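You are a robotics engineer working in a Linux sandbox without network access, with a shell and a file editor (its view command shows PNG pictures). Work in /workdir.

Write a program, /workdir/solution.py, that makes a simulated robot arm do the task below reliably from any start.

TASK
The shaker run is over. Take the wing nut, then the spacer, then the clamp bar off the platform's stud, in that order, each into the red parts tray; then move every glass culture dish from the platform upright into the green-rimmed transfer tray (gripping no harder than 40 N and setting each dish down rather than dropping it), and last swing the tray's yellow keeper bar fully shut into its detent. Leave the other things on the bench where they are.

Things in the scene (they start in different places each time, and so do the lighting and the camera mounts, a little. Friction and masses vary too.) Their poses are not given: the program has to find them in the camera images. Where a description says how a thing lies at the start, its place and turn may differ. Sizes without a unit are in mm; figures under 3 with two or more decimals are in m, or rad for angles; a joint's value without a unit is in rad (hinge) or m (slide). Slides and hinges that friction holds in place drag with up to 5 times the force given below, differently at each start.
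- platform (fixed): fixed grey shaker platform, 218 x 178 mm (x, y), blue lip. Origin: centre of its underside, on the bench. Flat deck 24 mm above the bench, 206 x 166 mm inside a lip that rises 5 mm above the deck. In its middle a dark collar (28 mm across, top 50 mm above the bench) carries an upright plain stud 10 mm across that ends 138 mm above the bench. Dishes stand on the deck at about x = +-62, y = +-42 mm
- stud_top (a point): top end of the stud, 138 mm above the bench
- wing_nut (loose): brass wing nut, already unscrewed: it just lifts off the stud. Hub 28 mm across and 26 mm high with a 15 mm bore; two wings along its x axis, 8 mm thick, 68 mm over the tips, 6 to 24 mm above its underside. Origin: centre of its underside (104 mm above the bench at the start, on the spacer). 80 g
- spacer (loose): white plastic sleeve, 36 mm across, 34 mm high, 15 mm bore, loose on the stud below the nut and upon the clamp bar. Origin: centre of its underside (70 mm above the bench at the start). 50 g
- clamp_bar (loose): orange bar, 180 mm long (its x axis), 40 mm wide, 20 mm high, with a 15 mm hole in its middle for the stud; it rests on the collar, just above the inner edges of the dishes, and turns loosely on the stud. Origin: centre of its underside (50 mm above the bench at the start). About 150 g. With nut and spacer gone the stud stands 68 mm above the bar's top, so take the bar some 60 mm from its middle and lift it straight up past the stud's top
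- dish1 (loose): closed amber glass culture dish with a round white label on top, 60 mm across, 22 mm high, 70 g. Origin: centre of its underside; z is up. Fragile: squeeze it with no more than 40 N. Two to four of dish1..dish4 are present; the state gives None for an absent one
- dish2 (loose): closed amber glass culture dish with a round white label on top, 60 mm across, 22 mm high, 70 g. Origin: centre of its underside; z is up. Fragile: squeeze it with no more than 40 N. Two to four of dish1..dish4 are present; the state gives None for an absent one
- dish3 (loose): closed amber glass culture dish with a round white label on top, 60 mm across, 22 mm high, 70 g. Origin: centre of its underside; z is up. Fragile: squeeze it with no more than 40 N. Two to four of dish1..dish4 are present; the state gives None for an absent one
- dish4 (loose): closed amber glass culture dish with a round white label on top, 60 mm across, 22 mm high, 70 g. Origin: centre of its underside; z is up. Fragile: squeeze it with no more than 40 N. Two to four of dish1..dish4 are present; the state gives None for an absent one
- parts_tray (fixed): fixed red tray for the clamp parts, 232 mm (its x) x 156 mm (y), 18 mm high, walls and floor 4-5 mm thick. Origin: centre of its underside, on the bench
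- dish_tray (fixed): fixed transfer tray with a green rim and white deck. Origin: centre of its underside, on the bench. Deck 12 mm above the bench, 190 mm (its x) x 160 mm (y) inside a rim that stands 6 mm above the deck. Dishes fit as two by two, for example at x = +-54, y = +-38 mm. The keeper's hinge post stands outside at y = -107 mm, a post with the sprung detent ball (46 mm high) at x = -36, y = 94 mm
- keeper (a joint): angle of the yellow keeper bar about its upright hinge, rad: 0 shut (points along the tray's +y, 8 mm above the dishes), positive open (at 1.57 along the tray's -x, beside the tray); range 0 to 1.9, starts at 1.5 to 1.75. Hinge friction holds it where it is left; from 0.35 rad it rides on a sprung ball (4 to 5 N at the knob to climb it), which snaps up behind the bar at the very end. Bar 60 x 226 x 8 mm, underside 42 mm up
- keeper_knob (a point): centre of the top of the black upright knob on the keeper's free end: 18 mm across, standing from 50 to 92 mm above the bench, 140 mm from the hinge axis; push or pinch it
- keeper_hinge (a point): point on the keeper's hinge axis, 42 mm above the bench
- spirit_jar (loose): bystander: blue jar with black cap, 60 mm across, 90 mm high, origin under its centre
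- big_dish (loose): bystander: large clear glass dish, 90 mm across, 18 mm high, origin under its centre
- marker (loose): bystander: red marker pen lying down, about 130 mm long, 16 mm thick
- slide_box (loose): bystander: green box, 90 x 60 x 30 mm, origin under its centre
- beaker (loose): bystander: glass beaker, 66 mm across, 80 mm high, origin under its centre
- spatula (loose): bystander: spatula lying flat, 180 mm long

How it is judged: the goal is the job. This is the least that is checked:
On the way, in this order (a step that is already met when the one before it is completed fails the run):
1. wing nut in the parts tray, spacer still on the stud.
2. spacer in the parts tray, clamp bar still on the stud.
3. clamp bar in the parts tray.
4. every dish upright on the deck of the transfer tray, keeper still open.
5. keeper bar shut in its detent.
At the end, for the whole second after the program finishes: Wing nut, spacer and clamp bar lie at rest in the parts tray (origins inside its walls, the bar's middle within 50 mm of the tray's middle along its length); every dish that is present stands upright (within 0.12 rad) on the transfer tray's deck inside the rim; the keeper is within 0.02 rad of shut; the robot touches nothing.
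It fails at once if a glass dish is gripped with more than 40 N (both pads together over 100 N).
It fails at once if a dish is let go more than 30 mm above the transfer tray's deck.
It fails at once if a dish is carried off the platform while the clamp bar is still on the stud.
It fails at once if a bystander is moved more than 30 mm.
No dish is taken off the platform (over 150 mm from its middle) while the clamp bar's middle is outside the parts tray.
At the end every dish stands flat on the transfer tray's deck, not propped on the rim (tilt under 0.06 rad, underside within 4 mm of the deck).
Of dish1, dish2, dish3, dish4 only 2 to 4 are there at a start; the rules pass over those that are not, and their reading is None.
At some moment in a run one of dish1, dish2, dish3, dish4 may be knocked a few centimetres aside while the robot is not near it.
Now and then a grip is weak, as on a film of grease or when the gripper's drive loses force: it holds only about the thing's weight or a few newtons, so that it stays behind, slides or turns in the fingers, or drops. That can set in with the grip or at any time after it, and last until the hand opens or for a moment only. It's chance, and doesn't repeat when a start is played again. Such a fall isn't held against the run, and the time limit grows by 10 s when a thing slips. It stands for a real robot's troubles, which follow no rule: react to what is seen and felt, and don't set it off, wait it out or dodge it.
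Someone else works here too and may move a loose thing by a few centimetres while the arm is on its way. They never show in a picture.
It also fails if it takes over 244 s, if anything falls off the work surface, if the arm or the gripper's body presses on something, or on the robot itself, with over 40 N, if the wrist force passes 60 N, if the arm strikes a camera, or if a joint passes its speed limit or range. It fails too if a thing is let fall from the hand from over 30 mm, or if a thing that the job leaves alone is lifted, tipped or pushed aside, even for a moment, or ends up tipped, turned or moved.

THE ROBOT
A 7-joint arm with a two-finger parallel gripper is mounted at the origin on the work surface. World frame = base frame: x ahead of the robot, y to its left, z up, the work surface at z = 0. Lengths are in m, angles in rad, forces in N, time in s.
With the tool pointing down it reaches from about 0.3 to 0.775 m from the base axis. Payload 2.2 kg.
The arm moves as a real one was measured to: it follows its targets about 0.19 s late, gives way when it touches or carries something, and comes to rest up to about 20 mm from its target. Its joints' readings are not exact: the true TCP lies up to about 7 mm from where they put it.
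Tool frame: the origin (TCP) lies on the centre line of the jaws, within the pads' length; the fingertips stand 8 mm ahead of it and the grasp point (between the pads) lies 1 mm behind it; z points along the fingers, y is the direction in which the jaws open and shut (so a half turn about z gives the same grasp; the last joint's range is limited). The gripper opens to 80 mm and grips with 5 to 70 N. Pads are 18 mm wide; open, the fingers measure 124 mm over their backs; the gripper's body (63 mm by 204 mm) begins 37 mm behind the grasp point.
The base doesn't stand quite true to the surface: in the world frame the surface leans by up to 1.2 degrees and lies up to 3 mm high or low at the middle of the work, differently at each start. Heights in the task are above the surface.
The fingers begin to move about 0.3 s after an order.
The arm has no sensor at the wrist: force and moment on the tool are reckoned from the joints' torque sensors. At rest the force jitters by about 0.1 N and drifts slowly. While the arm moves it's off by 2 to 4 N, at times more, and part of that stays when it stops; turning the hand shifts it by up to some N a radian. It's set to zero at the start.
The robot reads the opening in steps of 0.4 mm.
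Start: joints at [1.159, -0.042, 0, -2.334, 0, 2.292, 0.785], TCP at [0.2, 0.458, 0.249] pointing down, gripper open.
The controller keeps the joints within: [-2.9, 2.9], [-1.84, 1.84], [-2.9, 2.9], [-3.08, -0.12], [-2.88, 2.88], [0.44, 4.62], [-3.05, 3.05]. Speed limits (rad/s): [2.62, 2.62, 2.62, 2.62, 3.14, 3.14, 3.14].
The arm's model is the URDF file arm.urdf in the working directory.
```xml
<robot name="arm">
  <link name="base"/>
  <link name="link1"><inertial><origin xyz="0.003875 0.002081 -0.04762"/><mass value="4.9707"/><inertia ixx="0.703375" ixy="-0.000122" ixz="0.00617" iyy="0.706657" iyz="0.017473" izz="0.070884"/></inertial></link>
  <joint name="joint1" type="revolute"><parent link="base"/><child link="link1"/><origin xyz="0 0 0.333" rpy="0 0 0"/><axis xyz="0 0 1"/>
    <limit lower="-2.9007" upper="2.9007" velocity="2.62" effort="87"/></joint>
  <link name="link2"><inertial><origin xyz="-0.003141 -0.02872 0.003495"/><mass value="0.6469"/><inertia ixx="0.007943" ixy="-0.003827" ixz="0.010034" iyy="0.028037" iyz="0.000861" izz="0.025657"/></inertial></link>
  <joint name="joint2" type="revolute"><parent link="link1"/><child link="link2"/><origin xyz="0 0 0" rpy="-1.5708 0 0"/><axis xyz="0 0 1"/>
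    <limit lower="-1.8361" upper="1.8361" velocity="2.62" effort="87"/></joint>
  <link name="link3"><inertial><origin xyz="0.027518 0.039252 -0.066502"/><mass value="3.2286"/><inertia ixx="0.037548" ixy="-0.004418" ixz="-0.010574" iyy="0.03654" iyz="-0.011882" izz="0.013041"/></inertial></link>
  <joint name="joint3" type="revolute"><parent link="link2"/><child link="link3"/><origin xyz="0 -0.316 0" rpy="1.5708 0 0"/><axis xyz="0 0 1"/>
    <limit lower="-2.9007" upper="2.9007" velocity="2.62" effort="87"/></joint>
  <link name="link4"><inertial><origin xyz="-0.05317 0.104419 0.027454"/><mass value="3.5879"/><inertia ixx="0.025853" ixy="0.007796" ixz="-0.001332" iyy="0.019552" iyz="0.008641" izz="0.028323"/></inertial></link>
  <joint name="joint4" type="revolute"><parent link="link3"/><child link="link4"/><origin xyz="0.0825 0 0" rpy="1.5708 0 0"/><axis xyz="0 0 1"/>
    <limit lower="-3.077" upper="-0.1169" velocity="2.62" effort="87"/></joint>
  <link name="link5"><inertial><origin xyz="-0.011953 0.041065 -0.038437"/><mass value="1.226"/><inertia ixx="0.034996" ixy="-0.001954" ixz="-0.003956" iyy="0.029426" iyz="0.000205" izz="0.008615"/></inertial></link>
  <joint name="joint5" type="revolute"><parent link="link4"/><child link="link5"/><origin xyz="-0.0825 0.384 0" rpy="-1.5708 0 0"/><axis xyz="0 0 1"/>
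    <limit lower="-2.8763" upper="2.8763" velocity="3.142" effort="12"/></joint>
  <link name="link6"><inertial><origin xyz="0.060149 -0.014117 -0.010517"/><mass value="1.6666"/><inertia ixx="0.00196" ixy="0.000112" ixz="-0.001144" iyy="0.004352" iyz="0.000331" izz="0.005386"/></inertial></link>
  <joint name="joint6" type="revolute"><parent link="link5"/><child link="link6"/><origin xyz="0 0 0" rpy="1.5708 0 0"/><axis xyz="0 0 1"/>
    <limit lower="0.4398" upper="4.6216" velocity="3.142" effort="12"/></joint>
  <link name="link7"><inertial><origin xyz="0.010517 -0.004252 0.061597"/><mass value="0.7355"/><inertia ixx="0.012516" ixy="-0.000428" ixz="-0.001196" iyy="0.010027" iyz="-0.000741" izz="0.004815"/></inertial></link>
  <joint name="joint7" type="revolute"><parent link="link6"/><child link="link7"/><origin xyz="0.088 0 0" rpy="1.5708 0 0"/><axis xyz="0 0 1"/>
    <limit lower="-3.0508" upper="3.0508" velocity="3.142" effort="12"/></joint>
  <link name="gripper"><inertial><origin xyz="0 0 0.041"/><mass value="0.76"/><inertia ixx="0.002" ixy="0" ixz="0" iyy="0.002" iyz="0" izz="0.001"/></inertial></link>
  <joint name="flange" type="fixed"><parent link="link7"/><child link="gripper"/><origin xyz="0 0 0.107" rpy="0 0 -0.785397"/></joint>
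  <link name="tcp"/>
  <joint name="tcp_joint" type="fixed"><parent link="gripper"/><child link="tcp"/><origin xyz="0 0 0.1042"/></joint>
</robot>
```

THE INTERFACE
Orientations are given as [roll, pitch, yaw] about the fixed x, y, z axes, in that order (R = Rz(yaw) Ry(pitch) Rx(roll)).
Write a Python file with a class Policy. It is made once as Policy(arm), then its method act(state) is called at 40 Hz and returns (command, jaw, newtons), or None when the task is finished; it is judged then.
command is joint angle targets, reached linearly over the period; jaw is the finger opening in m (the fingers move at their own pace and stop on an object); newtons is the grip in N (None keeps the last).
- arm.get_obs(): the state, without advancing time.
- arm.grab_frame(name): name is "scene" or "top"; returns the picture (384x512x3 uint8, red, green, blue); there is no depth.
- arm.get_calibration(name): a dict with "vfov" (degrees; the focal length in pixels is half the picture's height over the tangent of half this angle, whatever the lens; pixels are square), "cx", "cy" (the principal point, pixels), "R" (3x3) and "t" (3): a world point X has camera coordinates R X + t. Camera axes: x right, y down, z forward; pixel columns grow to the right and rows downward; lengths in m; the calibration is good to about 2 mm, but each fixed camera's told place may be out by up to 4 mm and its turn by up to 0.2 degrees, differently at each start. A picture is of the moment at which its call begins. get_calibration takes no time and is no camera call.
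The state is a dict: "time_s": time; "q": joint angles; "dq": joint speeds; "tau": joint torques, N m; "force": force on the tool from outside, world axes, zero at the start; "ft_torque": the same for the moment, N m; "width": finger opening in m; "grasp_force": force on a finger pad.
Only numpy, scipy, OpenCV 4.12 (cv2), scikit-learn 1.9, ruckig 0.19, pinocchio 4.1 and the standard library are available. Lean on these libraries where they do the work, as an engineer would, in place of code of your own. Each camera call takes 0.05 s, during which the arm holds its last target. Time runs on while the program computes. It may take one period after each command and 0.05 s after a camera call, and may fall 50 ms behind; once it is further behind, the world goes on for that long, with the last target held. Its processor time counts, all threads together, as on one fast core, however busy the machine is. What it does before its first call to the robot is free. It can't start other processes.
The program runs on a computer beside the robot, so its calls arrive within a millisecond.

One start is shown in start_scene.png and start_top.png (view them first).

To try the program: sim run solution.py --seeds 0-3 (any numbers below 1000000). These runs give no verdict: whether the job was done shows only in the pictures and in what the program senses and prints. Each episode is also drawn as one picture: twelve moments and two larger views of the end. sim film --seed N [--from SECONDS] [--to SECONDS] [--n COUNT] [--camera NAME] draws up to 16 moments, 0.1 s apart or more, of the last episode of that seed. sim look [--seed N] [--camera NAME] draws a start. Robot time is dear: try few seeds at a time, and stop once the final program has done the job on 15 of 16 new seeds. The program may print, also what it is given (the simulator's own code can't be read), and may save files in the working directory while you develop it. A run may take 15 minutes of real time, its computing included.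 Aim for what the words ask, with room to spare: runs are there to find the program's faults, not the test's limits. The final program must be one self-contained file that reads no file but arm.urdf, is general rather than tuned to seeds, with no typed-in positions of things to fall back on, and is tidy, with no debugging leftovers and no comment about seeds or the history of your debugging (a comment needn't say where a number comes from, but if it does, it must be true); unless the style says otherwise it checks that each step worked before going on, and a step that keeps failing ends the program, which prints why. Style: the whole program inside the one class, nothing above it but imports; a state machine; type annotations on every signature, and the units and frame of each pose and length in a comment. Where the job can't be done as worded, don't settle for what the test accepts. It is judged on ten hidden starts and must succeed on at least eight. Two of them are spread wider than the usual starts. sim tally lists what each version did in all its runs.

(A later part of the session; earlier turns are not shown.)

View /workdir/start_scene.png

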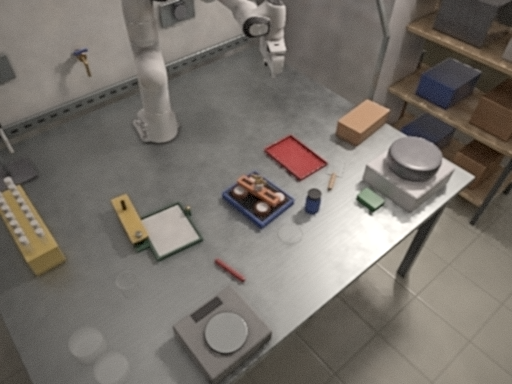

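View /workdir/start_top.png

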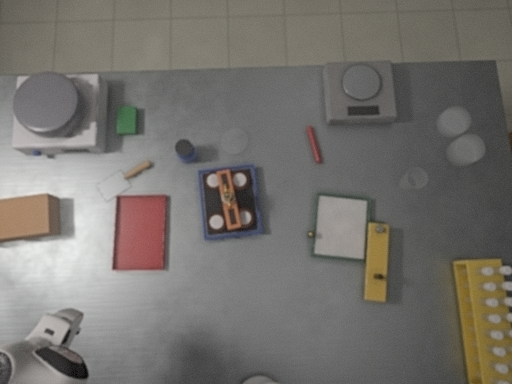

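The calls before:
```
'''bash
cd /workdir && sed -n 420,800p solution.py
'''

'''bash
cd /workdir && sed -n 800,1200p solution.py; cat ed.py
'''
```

```text
        """Go down onto `hand`; a touch more than `slack` above it is a failure."""
        goal = self.nearest_turn(self.to_arm(hand))
        near = goal + [0, 0, 0.035, 0]
        touched = False
        if self.reference[2] > near[2] + 0.02:
            touched = yield from self.move(near, speed=0.16, force=12.0)
        if not touched:
            touched = yield from self.move(goal, speed=0.05, force=8.0)
        if not touched:
            yield from self.settle()
        gap = self.measured()[2] - goal[2]
        if gap > slack:
            self.blocked.append(hand)
            raise RuntimeError(f"the fingers met something {gap * 1000:.0f} mm too high")

    def press(self, goal: np.ndarray, speed: float, force: float) -> Steps:
        """Go down towards a hand in the arm frame; True once two touches in a row agree."""
        last = np.inf
        while (yield from self.move(goal, speed, force)):
            if last - self.reference[2] < 0.001:
                return True
            last = self.reference[2]
        return False

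    def feel(self, xy: np.ndarray, yaw: float, high: float, low: float) -> Steps:
        """Touch a surface between heights `high` and `low` at `xy` (bench frame) with shut
        fingers, and return the hand in the arm frame."""
        above = np.r_[xy, high + self.TIP, yaw]
        yield from self.rise(self.TRAVEL)
        self.jaw, self.newtons = 0.0, 20.0
        yield from self.travel(above)
        above = self.nearest_turn(self.to_arm(above))
        if (yield from self.move(above, speed=0.16, force=12.0)):
            raise RuntimeError("the fingers met something too high")
        if not (yield from self.press(above - [0, 0, high - low, 0], speed=0.025, force=6.0)):
            raise RuntimeError("felt nothing where a surface should be")
        return self.measured()

    def feel_top(self, thing: Record) -> Steps:
        """Measure the height of a thing that leans on something, and correct its pose."""
        height = self.KINDS[thing.kind].height
        top = thing.base + height
        relief = self.relief(without=thing)
        hands = np.array([np.r_[thing.pose[:2], 0, yaw] for yaw in np.arange(12) * np.pi / 12])
        yaw = hands[np.argmax(self.clearance(relief, hands, top, 0.0)), 3]
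        touched = yield from self.feel(thing.pose[:2], yaw, top + 0.03, height - 0.015)
        felt = self.to_bench(touched)[2] - self.TIP
        thing.pose[:2] = self.along_ray(thing.pose[:2], top, felt)
        thing.base, thing.level = felt - height, True
        yield from self.rise(self.TRAVEL)

    def grip(self, newtons: float) -> Steps:
        """Shut the fingers, letting the arm centre on what they meet; return the opening."""
        self.jaw, self.newtons = 0.0, newtons
        yield from self.fingers_at_rest()
        yield from self.hold(0.2, soft=True)
        self.rebase(self.measured())
        return self.state["width"]

    def release(self, opening: float) -> Steps:
        self.jaw = opening
        yield from self.fingers_at_rest()
        self.rebase(self.measured())

    def fingers_at_rest(self) -> Steps:
        yield from self.hold(0.4, soft=True)
        widths: deque[float] = deque(maxlen=5)
        for _ in range(60):
            widths.append(self.state["width"])
            if len(widths) == 5 and np.ptp(widths) < 0.0006:
                return
            yield self.command(soft=True)

    # ------------------------------------------------------------------ motion

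    def profile(self, start: Any, goal: Any, speed: list[float], accel: list[float]) -> np.ndarray:
        """Jerk-limited straight move from rest to rest, one row per control period."""
        request = ruckig.InputParameter(len(start))
        request.current_position, request.target_position = list(start), list(goal)
        request.max_velocity, request.max_acceleration = speed, accel
        request.max_jerk = [8 * a for a in accel]
        request.synchronization = ruckig.Synchronization.Phase
        path = ruckig.Trajectory(len(start))
        ruckig.Ruckig(len(start)).calculate(request, path)
        times = np.arange(1, path.duration / self.PERIOD + 1.001) * self.PERIOD
        return np.array([path.at_time(min(t, path.duration))[0] for t in times])

    def line(self, start: np.ndarray, goal: np.ndarray, speed: float) -> np.ndarray:
        """Hands along a straight line at up to `speed` (m/s), one per control period."""
        span = np.abs(goal - start)[:3] + 1e-6
        per_axis = speed * span.max() / np.linalg.norm(span)
        return self.profile(start, goal, [per_axis] * 3 + [1.25], [1.0] * 3 + [4.0])

    def move(self, goal: np.ndarray, speed: float = 0.2, force: float = np.inf) -> Steps:
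        """Move straight to a hand in the arm frame; True if a touch stopped it (see `follow`)."""
        return (yield from self.follow(self.line(self.reference, goal, speed), force))

    def follow(self, path: Iterable[np.ndarray], down_force: float = np.inf) -> Steps:
        """Follow hands in the arm frame; True if a touch stopped it first.

        A touch is `down_force` pressed downwards, or 25 N in any direction. The force reading
        wanders, so it is compared with its value at the start.
        """
        zero, bias = self.state["force"].copy(), self.bias.copy()
        for hand in path:
            self.reference = np.array(hand)
            yield self.command()
            if self.held:
                self.last_at[self.held.kind] = self.reference[:2]
            if self.held and self.state["width"] < 0.004:
                self.held = None
                yield from self.brake()
                self.jaw = self.OPEN
                raise RuntimeError("it slipped out of the fingers")
            change = self.state["force"] - zero
            if np.linalg.norm(change) > 25.0 or change[2] > down_force:
                self.bias = bias
                self.rebase(self.measured())
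                yield from self.hold(0.1, soft=True)
                return True
        return False

    def brake(self) -> Steps:
        """Bring the reference smoothly to rest."""
        step = self.hand_at(self.trail[-1]) - self.hand_at(self.trail[-2])
        for share in np.linspace(1, 0, 10):
            self.reference = self.reference + share * step
            yield self.command()

    def settle(self) -> Steps:
        """Wait, briefly, until the arm and the empty fingers have caught up with their orders."""
        for _ in range(45):
            yield self.command()
            error = np.linalg.norm((self.measured() - self.reference)[:3])
            fingers = self.held or abs(self.state["width"] - self.jaw) < 0.002
            if fingers and error < 0.0012 and np.abs(self.state["dq"]).max() < 0.04:
                return

    def hold(self, seconds: float, soft: bool = False) -> Steps:
        for _ in range(round(seconds / self.PERIOD)):
            yield self.command(soft)

    def rebase(self, hand: np.ndarray) -> None:
        """Put the reference at rest on a hand in the arm frame."""
        self.reference = hand.copy()
        self.trail.extend([self.joints_for(hand)] * self.trail.maxlen)

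    def command(self, soft: bool = False) -> tuple[np.ndarray, float, float]:
        """One period's order. Feed-forward and feedback make up for the servo's lag and
        friction; `soft` leaves them out so that the arm gives way."""
        q = self.joints_for(self.reference)
        self.trail.append(q)
        if soft:
            return self.limited(q + self.bias)
        speed = (q - self.trail[-2]) / self.PERIOD
        accel = (q - 2 * self.trail[-2] + self.trail[-3]) / self.PERIOD ** 2
        error = self.trail[0] - self.state["q"]
        self.bias = np.clip(self.bias + 2.5 * self.PERIOD * np.clip(error, -0.01, 0.01), -0.1, 0.1)
        jac = pin.computeFrameJacobian(self.model, self.data, q, self.flange, pin.LOCAL_WORLD_ALIGNED)
        stiffness = self.JOINT_STIFFNESS + jac.T @ self.FLANGE_STIFFNESS @ jac
        torque = ((self.JOINT_DAMPING + jac.T @ self.FLANGE_DAMPING @ jac) @ speed
                  + pin.crba(self.model, self.data, q) @ accel
                  + 0.8 * self.JOINT_FRICTION * np.tanh((speed + 6 * error) / 0.012))
        return self.limited(q + self.bias + 0.6 * error + np.linalg.solve(stiffness, torque))

    def limited(self, order: np.ndarray) -> tuple[np.ndarray, float, float]:
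        """Keep joint targets within the joints' range and well below their speed limits."""
        step = 0.7 * self.PERIOD * self.model.velocityLimit
        self.order = np.clip(np.clip(order, self.order - step, self.order + step),
                             self.model.lowerPositionLimit + 0.03, self.model.upperPositionLimit - 0.03)
        return self.order, self.jaw, self.newtons

    def joints_for(self, hand: np.ndarray) -> np.ndarray:
        """Inverse kinematics for a hand in the arm frame, with joint 3 kept at zero."""
        position, rotation = hand[:3] - [0, 0, 0.001], pin.rpy.rpyToMatrix(np.pi, 0, hand[3])
        q, free = self.trail[-1].copy(), [0, 1, 3, 4, 5, 6]
        q[2] = 0.0
        for _ in range(3):
            jac = pin.computeFrameJacobian(self.model, self.data, q, self.tcp, pin.LOCAL_WORLD_ALIGNED)
            tool = pin.updateFramePlacement(self.model, self.data, self.tcp)
            error = np.r_[position - tool.translation, pin.log3(rotation @ tool.rotation.T)]
            q[free] += np.linalg.solve(jac[:, free], error)
        return q

    def hand_at(self, q: np.ndarray) -> np.ndarray:
        """The hand in the arm frame; its yaw is unwrapped to follow the last joint."""
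        pin.forwardKinematics(self.model, self.data, q)
        tool = pin.updateFramePlacement(self.model, self.data, self.tcp)
        rough = q[0] + np.pi / 4 - q[6]
        yaw = np.arctan2(tool.rotation[1, 0], tool.rotation[0, 0])
        return np.r_[tool.translation + [0, 0, 0.001], rough + self.wrap(yaw - rough, 2 * np.pi)]

    def measured(self) -> np.ndarray:
        return self.hand_at(self.state["q"])

    def jaw_axis(self) -> np.ndarray:
        return np.array([-np.sin(self.reference[3]), np.cos(self.reference[3]), 0])

    def neutral_yaw(self, hand: np.ndarray) -> float:
        """The yaw that puts the last joint in the middle of its range."""
        return np.arctan2(hand[1], hand[0]) + np.pi / 4

    def nearest_turn(self, hand: np.ndarray) -> np.ndarray:
        """The same grasp, turned by half turns to be near the present yaw and within range."""
        yaws = hand[3] + np.pi * np.arange(-4, 5)
        yaws = yaws[np.abs(yaws - self.neutral_yaw(hand)) < self.YAW_RANGE]
        return np.r_[hand[:3], yaws[np.argmin(np.abs(yaws - self.reference[3]))]]

    # ------------------------------------------------------------------ frames

    @staticmethod
    def wrap(angle: Any, period: float) -> Any:
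        return (angle + period / 2) % period - period / 2

    @staticmethod
    def from_own(pose: np.ndarray, xy: Any) -> np.ndarray:
        """Points (..., 2) from the own frame of `pose` to the bench frame."""
        c, s = np.cos(pose[2]), np.sin(pose[2])
        return np.asarray(xy) @ np.array([[c, s], [-s, c]]) + pose[:2]

    @staticmethod
    def to_own(pose: np.ndarray, xy: Any) -> np.ndarray:
        """Points (..., 2) from the bench frame to the own frame of `pose`."""
        c, s = np.cos(pose[2]), np.sin(pose[2])
        return (xy - pose[:2]) @ np.array([[c, -s], [s, c]])

    @staticmethod
    def distance(shape: list[tuple], xy: np.ndarray) -> np.ndarray:
        """Signed distance of points (..., 2), own frame, from a shape's outline."""
        each = []
        for half_x, half_y, radius in shape:
            dx, dy = np.abs(xy[..., 0]) - half_x + radius, np.abs(xy[..., 1]) - half_y + radius
            each.append(np.hypot(np.maximum(dx, 0), np.maximum(dy, 0))
                        + np.minimum(np.maximum(dx, dy), 0) - radius)
        return np.min(each, axis=0)

    def skew_terms(self, point: np.ndarray) -> np.ndarray:
        """3 x 9 matrix that gives arm minus bench frame at a point from `self.skew`."""
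        terms = np.kron(np.eye(3), [1.0, point[0] - 0.5, point[1]])
        terms[0, 7] = terms[1, 8] = -point[2]  # what stands on a leaning bench leans with it
        return terms

    def to_arm(self, hand: np.ndarray) -> np.ndarray:
        return hand + np.r_[self.skew_terms(hand) @ self.skew, 0]

    def to_bench(self, hand: np.ndarray) -> np.ndarray:
        return hand - np.r_[self.skew_terms(hand) @ self.skew, 0]

    def learn(self, point: np.ndarray, touched: np.ndarray, direction: np.ndarray,
              noise: float = 0.0006) -> None:
        """Kalman update: along `direction`, `point` (bench frame) is at `touched` (arm frame)."""
        row = direction @ self.skew_terms(point)
        gain = self.skew_cov @ row / (row @ self.skew_cov @ row + noise ** 2)
        self.skew += gain * (direction @ (touched[:3] - point) - row @ self.skew)
        self.skew_cov -= np.outer(gain, row @ self.skew_cov)

    def learn_from_placing(self) -> None:
        """Compare where the last round thing was put down with where it is seen, unless the
        two are so far apart that it must have slipped or been moved."""
        if self.put_down is None:
            return
        (kind, touched), self.put_down = self.put_down, None
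        for thing in self.all_of(kind):
            seen = np.r_[thing.pose[:2], thing.base + self.KINDS[kind].grasp]
            terms = self.skew_terms(seen)[:2]
            miss = (touched - seen)[:2] - terms @ self.skew
            spread = terms @ self.skew_cov @ terms.T + 0.002 ** 2 * np.eye(2)
            if miss @ np.linalg.solve(spread, miss) < 10 and np.linalg.norm(miss) < 0.014:
                for axis in np.eye(3)[:2]:
                    self.learn(seen, touched, axis, noise=0.002)

    def keeper_pose(self, angle: float, reach: float) -> np.ndarray:
        """Pose of the point `reach` from the hinge on the keeper, yaw along the keeper."""
        yaw = self.dish_tray[2] + np.pi / 2 + angle
        hinge = self.from_own(self.dish_tray, self.HINGE)
        return np.r_[hinge + reach * np.array([np.cos(yaw), np.sin(yaw)]), yaw]

    def knob_hand(self, angle: float) -> np.ndarray:
        """The hand on the knob, with its pads facing along the swing."""
        return np.insert(self.keeper_pose(angle, self.KNOB_ARM), 2, self.KNOB_HEIGHT)

    # ------------------------------------------------------------------ planning

    def all_of(self, kind: str) -> list[Record]:
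        return [thing for thing in self.things if thing.kind == kind]

    def is_home(self, thing: Record) -> bool:
        """Whether a thing lies flat and well inside the tray that it belongs in."""
        if thing.kind == "dish":
            tray, floor, points, limits = self.dish_tray, self.TRAY_DECK, (0, 0), (0.062, 0.047)
        elif thing.kind == "bar":
            corners = [(x, y) for x in (-0.09, 0.09) for y in (-0.02, 0.02)]
            tray, floor, points, limits = self.parts_tray, self.PARTS_FLOOR, corners, (0.114, 0.076)
        else:
            tray, floor, points, limits = self.parts_tray, self.PARTS_FLOOR, (0, 0), (0.092, 0.055)
        inside = np.all(np.abs(self.to_own(tray, self.from_own(thing.pose, points))) < limits)
        return bool(inside and thing.level and thing.base < floor + 0.004)

    def nominal_load(self, name: str, along: float = 0.0) -> Record:
        kind = self.KINDS[name]
        return Record(kind=name, width=kind.width, along=along, rise=kind.grasp, refusals=0)

    def choose_part(self, part: Record) -> Record:
        """`part`, or first a small part that has fallen where the bar has to go."""
        if part.kind != "bar" or self.tries["tidying"] >= 2:
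            return part
        if self.plan_place(self.nominal_load("bar", self.BAR_GRIP), without=part)[1] > 0:
            return part
        self.tries["tidying"] += 1
        return min(self.all_of("nut") + self.all_of("spacer"),
                   key=lambda thing: abs(self.to_own(self.parts_tray, thing.pose[:2])[1]))

    def choose_dish(self, waiting: list[Record]) -> Record:
        """The dish that is easiest to grip, or first one that blocks the tray's free places."""
        slots = self.from_own(self.dish_tray, self.SLOTS["dish"])
        on_tray = [dish for dish in self.all_of("dish")
                   if np.linalg.norm(dish.pose[:2] - self.dish_tray[:2]) < 0.11]
        astray = [dish for dish in on_tray if not self.is_home(dish)]
        if on_tray and not astray and self.plan_place(self.nominal_load("dish"))[1] < 0.005:
            return max(on_tray, key=lambda d: np.linalg.norm(slots - d.pose[:2], axis=1).min())
        return max(astray or waiting, key=lambda dish: self.plan_grasp(dish)[2])

    def relief(self, without: Record | None = None) -> np.ndarray:
        """Height above the bench of the fixtures and things, on GRID."""
        heights = np.zeros(self.GRID.shape[:2], np.float32)

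        def paint(pose: np.ndarray, shape: list[tuple], top: float, hollow: bool = False) -> None:
            near = np.abs(self.GRID - pose[:2]) < np.hypot(*shape[0][:2]) + self.CELL
            box = np.ix_(near[:, 0, 0], near[0, :, 1])
            inside = self.distance(shape, self.to_own(pose, self.GRID[box])) < 0
            heights[box] = np.where(inside & (hollow | (heights[box] < top)), top, heights[box])

        for pose, outer, wall, inner, floor in (
                (self.platform, (0.109, 0.089, 0), 0.029, (0.103, 0.083, 0), self.PLATFORM_DECK),
                (self.parts_tray, (0.116, 0.078, 0), 0.018, (0.111, 0.073, 0), self.PARTS_FLOOR),
                (self.dish_tray, (0.102, 0.087, 0), 0.018, (0.095, 0.08, 0), self.TRAY_DECK)):
            paint(pose, [outer], wall)
            paint(pose, [inner], floor, hollow=True)
        paint(self.platform, [(0.014,) * 3], 0.05)
        paint(self.platform, [(0.006,) * 3], self.STUD_TOP)
        paint(np.r_[self.from_own(self.dish_tray, (-0.036, 0.094)), 0], [(0.01,) * 3], 0.046)
        paint(self.keeper_pose(self.keeper_angle, self.KEEPER_MIDDLE), [(0.113, 0.03, 0)], 0.05)
        paint(self.keeper_pose(self.keeper_angle, 0.0), [(0.012,) * 3], 0.06)
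        paint(self.keeper_pose(self.keeper_angle, self.KNOB_ARM), [(0.01,) * 3], 0.092)
        if self.jar is not None:
            paint(self.jar, [(0.042,) * 3], 0.092)  # with a margin, as it must not be touched
        for thing in self.things:
            if thing is not without:
                kind = self.KINDS[thing.kind]
                paint(thing.pose, kind.shape, thing.base + kind.height)
        return heights

    def clearance(self, relief: np.ndarray, hands: np.ndarray, z: float, opening: float,
                  load: Record | None = None) -> np.ndarray:
        """Sideways room, m, that each of `hands` has at height `z`; negative for a collision."""
        def patch(x: tuple[float, float], y: tuple[float, float]) -> np.ndarray:
            axes = [np.linspace(a, b, int(abs(b - a) / 0.009) + 2) for a, b in (x, y)]
            return np.stack(np.meshgrid(*axes), axis=-1).reshape(-1, 2)

        # Each solid: points in the hand's own frame, and the height that passes beneath it.
        tip, finger = (patch((-0.01, 0.01), (opening / 2, opening / 2 + thick)) for thick in (0.016, 0.022))
        solids = [(np.r_[tip, -tip], z - self.TIP - 0.001), (np.r_[finger, -finger], z + 0.006),
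                  (patch((-0.0315, 0.0315), (-0.102, 0.102)), z + self.PALM - 0.006)]
        if load:
            half_x, half_y, radius = self.KINDS[load.kind].shape[0]
            turns = np.linspace(0, 2 * np.pi, 24, endpoint=False)
            ring = max(half_y, load.width / 2) * np.c_[np.cos(turns), np.sin(turns)]
            body = np.r_[ring, ring / 2] if radius else np.r_[ring, patch((-half_x, half_x), (-half_y, half_y))]
            solids.append((body + [load.along, 0], z - load.rise + 0.002))
        room = np.full(len(hands), np.inf)
        turn = np.exp(1j * hands[:, 3:])
        for points, height in solids:
            free = (relief <= height).astype(np.uint8)
            outside, inside = (cv2.distanceTransform(m, cv2.DIST_L2, 5) for m in (free, 1 - free))
            field = np.where(free, outside - 0.5, 0.5 - inside) * self.CELL
            spots = (hands[:, :2] - self.GRID[0, 0]) @ [[1], [1j]] + turn * (points @ [1, 1j])
            cells = [spots.real / self.CELL, spots.imag / self.CELL]
            room = np.minimum(room, ndimage.map_coordinates(field, cells, order=1, mode="nearest").min(axis=1))
        return room

    def distrust(self, hands: np.ndarray) -> np.ndarray:
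```

```text
    def distrust(self, hands: np.ndarray) -> np.ndarray:
        """A penalty, m, for each of `hands` that resembles one that was blocked."""
        penalty = np.zeros(len(hands))
        for hand in self.blocked:
            apart = np.hypot(np.linalg.norm(hands[:, :2] - hand[:2], axis=1) / 0.012,
                             self.wrap(hands[:, 3] - hand[3], np.pi) / 0.4)
            penalty += 0.008 * np.maximum(1 - apart, 0)
        return penalty

    def plan_grasp(self, thing: Record) -> tuple[np.ndarray, float, float]:
        """The hand and opening with the most room round a thing, and their score (m)."""
        kind = self.KINDS[thing.kind]
        # Choices as (shift along the pads, turn from the thing's yaw, penalty).
        if thing.kind == "bar":
            shifts = (-self.BAR_GRIP, self.BAR_GRIP) if thing.on_stud else (0.0, -0.025, 0.025, -0.05, 0.05)
            choices = [(shift, 0.0, 0.08 * abs(shift)) for shift in shifts]
        else:
            turns = np.linspace(-0.5, 0.5, 11) if thing.kind == "nut" else np.arange(36) * np.pi / 36
            shifts = (0.0,) if thing.on_stud else (0.0, -0.004, 0.004)
            choices = [(shift, turn, abs(shift) * 1.2 + 0.008 * abs(turn) * (thing.kind == "nut"))
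                       for shift in shifts for turn in turns]
        shift, turn, penalty = np.array(choices).T
        yaw = thing.pose[2] + turn
        hands = np.c_[thing.pose[0] + shift * np.cos(yaw), thing.pose[1] + shift * np.sin(yaw), 0 * yaw, yaw]
        penalty += 0.0005 * np.abs(self.wrap(yaw - self.reference[3], np.pi))
        penalty += np.maximum(np.hypot(hands[:, 0], hands[:, 1]) - 0.75, 0) + self.distrust(hands)
        relief = self.relief(without=thing)
        best = (hands[0], self.OPEN, -np.inf)
        for lift in (0.0,) if thing.on_stud else (0.0, 0.005, kind.height - kind.grasp + 0.003):
            for spare in (0.036, 0.02, 0.012):
                z, opening = thing.base + kind.grasp + lift, min(kind.width + spare, self.OPEN)
                if thing.on_stud and thing.kind != "bar":
                    z = max(z, self.STUD_TOP - self.PALM)  # the body stays above the stud
                room = np.minimum(self.clearance(relief, hands, z, opening), (opening - kind.width) / 2 + 0.003)
                score = room - penalty - 0.8 * lift
                index = np.argmax(score)
                if score[index] > best[2]:
                    best = (hands[index] + [0, 0, z, 0], opening, score[index])
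        return best

    def plan_place(self, load: Record, without: Record | None = None) -> tuple[np.ndarray, float]:
        """The hand that sets a load down in its tray near a preferred place, and its room (m)."""
        slots = np.array(self.SLOTS[load.kind])
        if load.kind == "dish":
            tray, floor, cells = self.dish_tray, self.TRAY_DECK, (19, 14)
            turns = np.pi / 2 + np.array([0, -0.4, 0.4, -0.8, 0.8, np.pi / 2])
            if load.refusals >= 2:  # it must sit badly in the fingers: back, for a new grip
                tray, floor = self.platform, self.PLATFORM_DECK
        elif load.kind == "bar":
            tray, floor, cells, turns = self.parts_tray, self.PARTS_FLOOR, (2, 15), np.zeros(1)
        else:
            tray, floor, cells = self.parts_tray, self.PARTS_FLOOR, (27, 15)
            turns = np.array([0.0, np.pi / 2])
            # The small parts share one long side of the tray and leave the other to the bar.
            side = sum(self.to_own(tray, thing.pose[:2])[1] for thing in self.things
                       if thing.kind in self.PARTS and self.is_home(thing))
            slots = slots[slots[:, 1] * side >= 0]
        yaws = [self.nearest_turn(np.r_[tray[:2], 0, tray[2] + turn])[3] for turn in turns]
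        if load.kind == "bar":  # held off its middle, so a half turn gives another hand
            yaws += [yaw for yaw in (yaws[0] - np.pi, yaws[0] + np.pi)
                     if abs(yaw - self.neutral_yaw(tray)) < self.YAW_RANGE - 0.1]

        # Places 3 mm apart near the preferred ones and 6 mm apart elsewhere, in the tray's frame.
        index = np.mgrid[-cells[0]:cells[0] + 1, -cells[1]:cells[1] + 1].reshape(2, -1).T
        astray = np.linalg.norm(0.003 * index[:, None] - slots, axis=2)
        astray = (astray + 0.004 * (slots[:, 1] < 0)).min(axis=1)  # +y first: away from the keeper
        keep = (astray < 0.018) | np.all(index % 2 == 0, axis=1)
        places, astray = self.from_own(tray, 0.003 * index[keep]), astray[keep]

        z = floor + load.rise
        hands = np.concatenate([np.c_[places - load.along * np.array([np.cos(yaw), np.sin(yaw)]),
                                      np.tile([z, yaw], (len(places), 1))] for yaw in yaws])
        room = self.clearance(self.relief(without), hands, z, load.width + self.LET_GO, load)
        reach = np.linalg.norm(hands[:, :2], axis=1)
        score = (np.minimum(room, 0.009) - 0.15 * np.tile(astray, len(yaws))
                 - 0.002 * np.abs(hands[:, 3] - yaws[0]).clip(max=1.0)
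                 - 0.004 * reach - np.maximum(reach - 0.75, 0) - self.distrust(hands))
        best = np.argmax(score)
        return hands[best], room[best]

    # ------------------------------------------------------------------ vision

    def sample(self, image: np.ndarray, xy: np.ndarray, z: float, camera: str = "top") -> np.ndarray:
        """Values of a one-channel image at points (..., 2) at height `z`, bench frame."""
        cal = self.cameras[camera]
        points = xy @ cal["R"][:, :2].T + (z * cal["R"][:, 2] + cal["t"])
        scale = image.shape[0] / 2 / np.tan(np.radians(cal["vfov"]) / 2) / points[..., 2]
        pixels = [points[..., 1] * scale + cal["cy"], points[..., 0] * scale + cal["cx"]]
        return ndimage.map_coordinates(image, pixels, order=1, mode="nearest")

    def along_ray(self, xy: np.ndarray, z: float, new_z: float) -> np.ndarray:
        """Where a point that the top camera saw, taken to be at height `z`, is at `new_z`."""
        eye = -self.cameras["top"]["R"].T @ self.cameras["top"]["t"]
        return eye[:2] + (xy - eye[:2]) * (eye[2] - new_z) / (eye[2] - z)

    def grab(self, camera: str, count: int) -> np.ndarray:
        return np.mean([self.arm.grab_frame(camera) for _ in range(count)], axis=0, dtype=np.float32)

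    def take_pictures(self) -> None:
        """Turn the top view into colour maps, with the bench's colour taken as grey."""
        channels = cv2.split(self.grab("top", 3))
        self.side_view = self.grab("scene", 1).mean(axis=2)
        r, g, b = (c / np.median(self.sample(c, self.GRID[20:-40:4, ::4], 0.0)) for c in channels)
        grey = (r + g + b) / 3
        colours = {"red": (r - g - 2 * np.abs(g - b)) / 0.4, "orange": np.minimum(r - g, 2.5 * (g - b)) / 0.6,
                   "brass": (g - b - 0.6 * np.abs(r - g)) / 0.15, "yellow": (g - b) / 0.5,
                   "blue": (b - r) / 0.3}
        self.view = {name: np.clip(colour, 0, 1) for name, colour in colours.items()}
        self.view["light"] = np.log(grey + 0.15)
        self.view["white"] = np.log(np.minimum(g, b) + 0.15)
        self.view["change"] = sum(np.abs(self.view[name] - (self.first_view or self.view)[name])
                                  for name in ("light", "yellow"))
        self.view["dark"] = -np.minimum(grey, 0.7) - 0.3 * self.view["blue"]

    def stencil(self, shape: list[tuple], xy: np.ndarray, bands: tuple[float, float]) -> np.ndarray:
        """Weights that take the mean just inside an outline minus the mean just outside it."""
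        distance = self.distance(shape, xy)
        inside, outside = (distance < 0) & (distance > -bands[0]), (distance >= 0) & (distance < bands[1])
        return inside / inside.sum() - outside / outside.sum()

    def search(self, image: np.ndarray, shape: list[tuple], z: float, bands: tuple[float, float],
               turns: int, count: int, allowed: np.ndarray | bool = True) -> list[np.ndarray]:
        """Poses of the `count` best rough matches of an outline at height `z`."""
        flat = self.sample(image, self.GRID, z)
        cells = int((np.hypot(*shape[0][:2]) + bands[1]) / self.CELL)
        window = np.moveaxis(np.mgrid[-cells:cells + 1, -cells:cells + 1], 0, -1) * self.CELL
        yaws = np.arange(turns) * np.pi / turns
        scores = np.array([
            cv2.filter2D(flat, -1, self.stencil(shape, self.to_own(np.r_[0, 0, yaw], window), bands))
            for yaw in yaws])
        best = np.where(allowed, scores.max(axis=0), -np.inf)
        peaks = np.argwhere((best == ndimage.maximum_filter(best, 13)) & (best > 0))
        peaks = sorted(map(tuple, peaks), key=lambda cell: -best[cell])[:count]
        return [np.r_[self.GRID[cell], yaws[scores[:, cell[0], cell[1]].argmax()]] for cell in peaks]

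    def fit(self, image: np.ndarray, shape: list[tuple], z: float, bands: tuple[float, float],
            pose: np.ndarray, refine: bool = True) -> tuple[np.ndarray, float]:
        """Refine a pose. Its quality is the contrast along the weaker half of the outline."""
        cells = int((max(shape[0][:2]) + bands[1]) / 0.002) + 1
        points = (np.moveaxis(np.mgrid[-cells:cells, -cells:cells], 0, -1) + 0.5) * 0.002
        weights = self.stencil(shape, points, bands)
        points, weights = points[weights != 0], weights[weights != 0]
        if refine:
            simplex = np.r_[[pose], pose + np.diag([0.003, 0.003, 0.05])]
            pose = optimize.minimize(lambda p: -weights @ self.sample(image, self.from_own(p, points), z),
                                     pose, method="Nelder-Mead",
                                     options={"initial_simplex": simplex, "xatol": 5e-4, "fatol": 1e-4}).x
        values = self.sample(image, self.from_own(pose, points), z)
        half = np.max(shape, axis=0)
        sector = np.round(np.arctan2(points[:, 1] / half[1], points[:, 0] / half[0]) * 4 / np.pi) % 8
        contrasts = [values[(sector == s) & (weights > 0)].mean() - values[(sector == s) & (weights < 0)].mean()
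                     for s in range(8)]
        return pose, float(np.sort(contrasts)[:4].mean())

    def best_fit(self, image: np.ndarray, shape: list[tuple], z: float, bands: tuple[float, float],
                 poses: list[np.ndarray]) -> tuple[np.ndarray, float]:
        return max((self.fit(image, shape, z, bands, pose) for pose in poses),
                   key=lambda found: found[1], default=(np.zeros(3), -np.inf))

    def find_fixtures(self) -> None:
        """Poses of the platform and the trays. Outlines are the sizes that show in the picture."""
        view, mat, deck = self.view, [(0.095, 0.075, 0)], [(0.092, 0.077, 0)]
        rough = self.search(-view["blue"], mat, 0.024, (0.016, 0.016), 24, 2)
        pose, platform_quality = self.best_fit(-view["blue"], mat, 0.024, (0.014, 0.014), rough)
        self.platform, _ = self.fit(view["dark"], mat, 0.024, (0.005, 0.005), pose)

        red = (view["red"], [(0.117, 0.079, 0)], 0.009, (0.012, 0.012))
        self.parts_tray, parts_quality = self.best_fit(*red, self.search(*red, 12, 1))

        # The transfer tray's rim is faint, so the tray is sought beside either end of the keeper.
        yellow = (view["yellow"], [(0.113, 0.03, 0)], 0.048, (0.02, 0.02))
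        keeper, keeper_quality = self.best_fit(*yellow, self.search(*yellow, 18, 3))
        white = (view["light"], deck, 0.013, (0.006, 0.006))
        guesses = []
        for yaw in (keeper[2], keeper[2] + np.pi):
            hinge = self.from_own(np.r_[keeper[:2], yaw], (-self.KEEPER_MIDDLE, 0))
            for tray_yaw in yaw - np.pi / 2 - np.arange(1.3, 1.95, 0.04):
                guesses.append(np.r_[self.from_own(np.r_[hinge, tray_yaw], -self.HINGE), tray_yaw])
        guesses.sort(key=lambda pose: -self.fit(*white, pose, refine=False)[1])
        self.dish_tray, deck_quality = self.best_fit(*white, guesses[:2])
        self.dish_tray[2] = self.wrap(self.dish_tray[2], 2 * np.pi)

        for name, quality in (("platform", platform_quality), ("parts tray", parts_quality),
                              ("keeper", keeper_quality), ("transfer tray", deck_quality)):
            if quality < 0.05:
                raise RuntimeError(f"the {name} is not to be seen")

    def find_keeper(self) -> None:
        yellow = (self.view["yellow"], [(0.113, 0.03, 0)], 0.048, (0.008, 0.008))
        line = np.c_[np.linspace(-0.06, 0.1, 17), np.zeros(17)]
        poses = [self.keeper_pose(angle, self.KEEPER_MIDDLE) for angle in np.arange(0, 1.95, 0.02)]
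        cover = np.array([self.sample(yellow[0], self.from_own(pose, line), 0.048).mean() for pose in poses])
        pose, _ = self.fit(*yellow, poses[np.argmax(ndimage.uniform_filter1d(cover, 21, mode="nearest"))])
        self.keeper_angle = self.wrap(pose[2] - self.dish_tray[2] - np.pi / 2, 2 * np.pi)

    def find_jar(self) -> None:
        """The jar, the one tall bystander that can be told by colour: a black cap on blue."""
        cap = (-self.view["light"], [(0.025,) * 3], 0.09, (0.012, 0.008))
        blue = ndimage.uniform_filter(1.0 * (self.sample(self.view["blue"], self.GRID, 0.04) > 0.45), 25)
        off_platform = ~self.within(self.platform, (0.135, 0.115, 0)) & (np.linalg.norm(self.GRID, axis=2) > 0.35)
        pose, quality = self.best_fit(*cap, self.search(*cap, 1, 3, off_platform & (blue > 0.02)))
        self.jar = pose if quality > 0.03 else self.jar

    def lying(self, kind: str, pose: np.ndarray) -> Record:
        """A thing off the stud, fitted at height SIGHT, put on what is beneath it."""
        shape, height = self.KINDS[kind].shape, self.KINDS[kind].height
        small = kind in ("nut", "spacer")
        relief = np.minimum(self.relief(), 0.07)
        beneath = np.zeros(1)
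        for _ in range(2):
            placed = np.r_[self.along_ray(pose[:2], self.SIGHT, np.median(beneath) + height), pose[2]]
            under = self.distance(shape, self.to_own(placed, self.GRID)) < -0.003
            beneath = relief[under] if under.any() else beneath
        low, high = np.percentile(beneath, [3, 97])
        level = small or high - low < 0.007
        base = float(np.median(beneath) if level else high)
        return Record(kind=kind, pose=np.r_[self.along_ray(pose[:2], self.SIGHT, base + height), pose[2]],
                      base=base, level=level, on_stud=False)

    def find_things(self) -> None:
        """Find every loose thing, and then what each one rests on."""
        self.find_keeper()
        self.find_jar()
        known, self.things = self.things, []
        # Only where the picture has changed since the start can a thing have come to lie.
        change = ndimage.uniform_filter(self.sample(self.view["change"], self.GRID, self.SIGHT), 5)
        changed = (ndimage.maximum_filter(change, 21) > 0.12) & ~self.hidden_at_first
        allowed = changed & ~self.hidden_by_arm() & (np.linalg.norm(self.GRID, axis=2) > 0.28)
        for pose in (self.platform, self.parts_tray, self.dish_tray):
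            allowed |= self.within(pose, (0.105, 0.08, 0))

        seated, found, free = [], {}, allowed.copy()
        for kind in ("bar", "nut", "spacer"):  # each is ruled out as a place for the next
            if self.held and self.held.kind == kind:
                continue
            index = self.PARTS.index(kind)
            part = self.find_on_stud(kind, sure=index > self.stage) if index >= self.stage else None
            home = next((thing.pose for thing in known if thing.kind == kind and self.is_home(thing)), None)
            pose = part.pose if part else self.find_part(kind, free, 0.35 if home is None else 0.09)
            if pose is None:  # if it was home, something now covers it
                pose = home
            if pose is None:
                continue
            self.last_at[kind] = pose[:2]
            if part:
                seated.append(part)
            else:
                found[kind] = pose
                half_x, half_y, radius = self.KINDS[kind].shape[0]
                free &= ~self.within(pose, (half_x + 0.006, half_y + 0.006, radius))

        # The spacer can look like a label.
        if "spacer" in found:
            allowed &= ~self.within(found["spacer"], (0.028,) * 3)
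        elif any(part.kind == "spacer" for part in seated):
            allowed &= ~self.within(np.r_[self.along_ray(self.platform[:2], 0.1, self.SIGHT), 0], (0.028,) * 3)
        if self.keeper_angle < self.KEEPER_OPEN:  # the keeper covers the dishes in the tray
            allowed &= ~self.within(self.dish_tray, (0.085, 0.07, 0))
        for pose in self.find_dishes(allowed):
            self.things.append(self.lying("dish", pose))
        if self.stage < len(self.PARTS):
            self.lying_flat = [dish.pose[:2] for dish in self.things]
        for dish in self.things:  # one in a new place may lean on another or lie on top of it
            dish.level &= any(np.linalg.norm(xy - dish.pose[:2]) < 0.009 for xy in self.lying_flat)
        self.things += seated
        for kind in self.PARTS:
            if kind in found:
                self.things.append(self.lying(kind, found[kind]))

    def within(self, pose: np.ndarray, box: tuple) -> np.ndarray:
        """The cells of GRID inside a box at `pose`."""
        return self.distance([box], self.to_own(pose, self.GRID)) < 0

    def hidden_by_arm(self) -> np.ndarray:
        """The cells of GRID that the arm roughly covers in the top view."""
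        hand = self.measured()
        balls = [(hand[:3] + side * self.jaw_axis() + [0, 0, 0.07], 0.05) for side in (-0.07, 0, 0.07)]
        joints = [self.data.oMi[index].translation.copy() for index in (2, 4, 5, 7)]
        for a, b in zip(joints, joints[1:]):
            balls += [(point, 0.07) for point in np.linspace(a, b, 4)]
        hidden = np.zeros(self.GRID.shape[:2], np.uint8)
        for point, radius in balls:
            centre, edge = (self.along_ray(point[:2] + [d, 0], point[2], self.SIGHT) for d in (0, radius))
            row, column = np.round((centre - self.GRID[0, 0]) / self.CELL).astype(int).tolist()
            cv2.circle(hidden, (column, row), int((edge[0] - centre[0]) / self.CELL), 1, -1)
        return hidden > 0

    def find_dishes(self, allowed: np.ndarray) -> list[np.ndarray]:
        """Poses at height SIGHT of the white labels in their dark rings, the clearest last."""
        label = (self.view["light"], [(0.0225,) * 3], self.SIGHT, (0.006, 0.006))
        fits = sorted((self.fit(*label, pose) for pose in self.search(*label, 1, 6, allowed)),
                      key=lambda fit: -fit[1])
        poses: list[np.ndarray] = []
        for pose, quality in fits:
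            if quality > 0.19 and all(np.linalg.norm(pose[:2] - p[:2]) > 0.02 for p in poses):
                poses.append(pose)
        return poses[:4][::-1]

    def find_on_stud(self, name: str, sure: bool) -> Record | None:
        """A part in its place on the stud, if it is seen there or is `sure` to be there."""
        kind = self.KINDS[name]
        colour, least = {"nut": ("brass", 0.22), "spacer": ("white", 0.2), "bar": ("orange", 0.07)}[name]
        outline = (self.view[colour], kind.shape, kind.seat + kind.height - 0.003, (0.01, 0.008))
        yaws = [0.0] if name == "spacer" else np.arange(40) * np.pi / 40
        rough = max((np.r_[self.platform[:2], yaw] for yaw in yaws),
                    key=lambda pose: self.fit(*outline, pose, refine=False)[1])
        pose, quality = self.fit(*outline, rough)
        if sure or (quality > least and np.linalg.norm(pose[:2] - self.platform[:2]) < 0.01):
            return Record(kind=name, pose=np.r_[self.platform[:2], pose[2]], base=kind.seat,
                          level=True, on_stud=True)
        return None

    def find_part(self, name: str, allowed: np.ndarray, radius: float) -> np.ndarray | None:
        """Pose at height SIGHT of a part off the stud, within `radius` of where it last was."""
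        shape, last = self.KINDS[name].shape, self.last_at.get(name, self.platform[:2])
        allowed = allowed & (np.linalg.norm(self.GRID - last, axis=2) < radius)
        tray = self.within(self.parts_tray, (0.116, 0.078, 0))
        platform = self.within(self.platform, (0.109, 0.089, 0))
        bench = ~(tray | platform)
        # Attempts as colour map, shape, where and least quality. The bar may lie on its side.
        # On a glaring bench the spacer shows only as a change.
        attempts = {
            "nut": [("yellow", shape, tray, 0.1), ("yellow", shape, bench, 0.1),
                    ("brass", shape, platform, 0.15), ("yellow", shape, platform, 0.07)],
            "spacer": [("white", shape, tray, 0.2), ("white", shape, bench, 0.12),
                       ("change", shape, platform, 0.25), ("change", shape, bench, 0.05)],
            "bar": [("orange", shape, True, 0.1), ("orange", [(0.09, 0.011, 0)], True, 0.1),
                    ("orange", shape, True, 0.04)],
        }[name]
        turns, count = {"nut": (12, 2), "spacer": (1, 4), "bar": (24, 1)}[name]
        options = []
        for rank, (colour, outline, where, least) in enumerate(attempts):
            model = (self.view[colour], outline, self.SIGHT, (0.01, 0.008))
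            for rough in self.search(*model, turns, count, allowed & where):
                pose, quality = self.fit(*model, rough)
                misses = sum(kind == name and np.linalg.norm(xy - pose[:2]) < 0.02 for kind, xy in self.misgrips)
                if quality > least:
                    options.append(((misses, rank, np.linalg.norm(pose[:2] - last) - 0.3 * quality), pose))
            if any(order[0] == 0 for order, _ in options):
                break
        return min(options, key=lambda option: option[0])[1] if options else None

    def has_moved(self, thing: Record) -> bool:
        """Whether the scene camera, which sees under the hand, shows the thing shifted."""
        z = thing.base + self.KINDS[thing.kind].height
        window = thing.pose[:2] + np.moveaxis(np.mgrid[-40:41, -40:41], 0, -1) * 0.002
        before = self.sample(self.side_view, window[24:-24, 24:-24], z, "scene")
        now = self.sample(self.grab("scene", 1).mean(axis=2), window, z, "scene")
        match = cv2.matchTemplate(now, before, cv2.TM_CCOEFF_NORMED)
        return match[23:26, 23:26].max() < max(0.5, match.max() - 0.08)
class Ed:
    def __init__(s,f): s.f=f; s.s=open(f).read()
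    def R(s,a,b):
        assert s.s.count(a)==1,(a,s.s.count(a)); s.s=s.s.replace(a,b)
    def D(s,name,new):
        "replace a method"
        import re
        i=s.s.index('    def %s('%name); m=re.search(r'\n(    def |    @|    # ----)',s.s[i+10:]); j=i+10+m.start()+1 if m else len(s.s)
        s.s=s.s[:i]+(new.strip('\n')+('\n\n' if m else '\n') if new else '')+s.s[j:]
    def save(s): open(s.f,'w').write(s.s)
```

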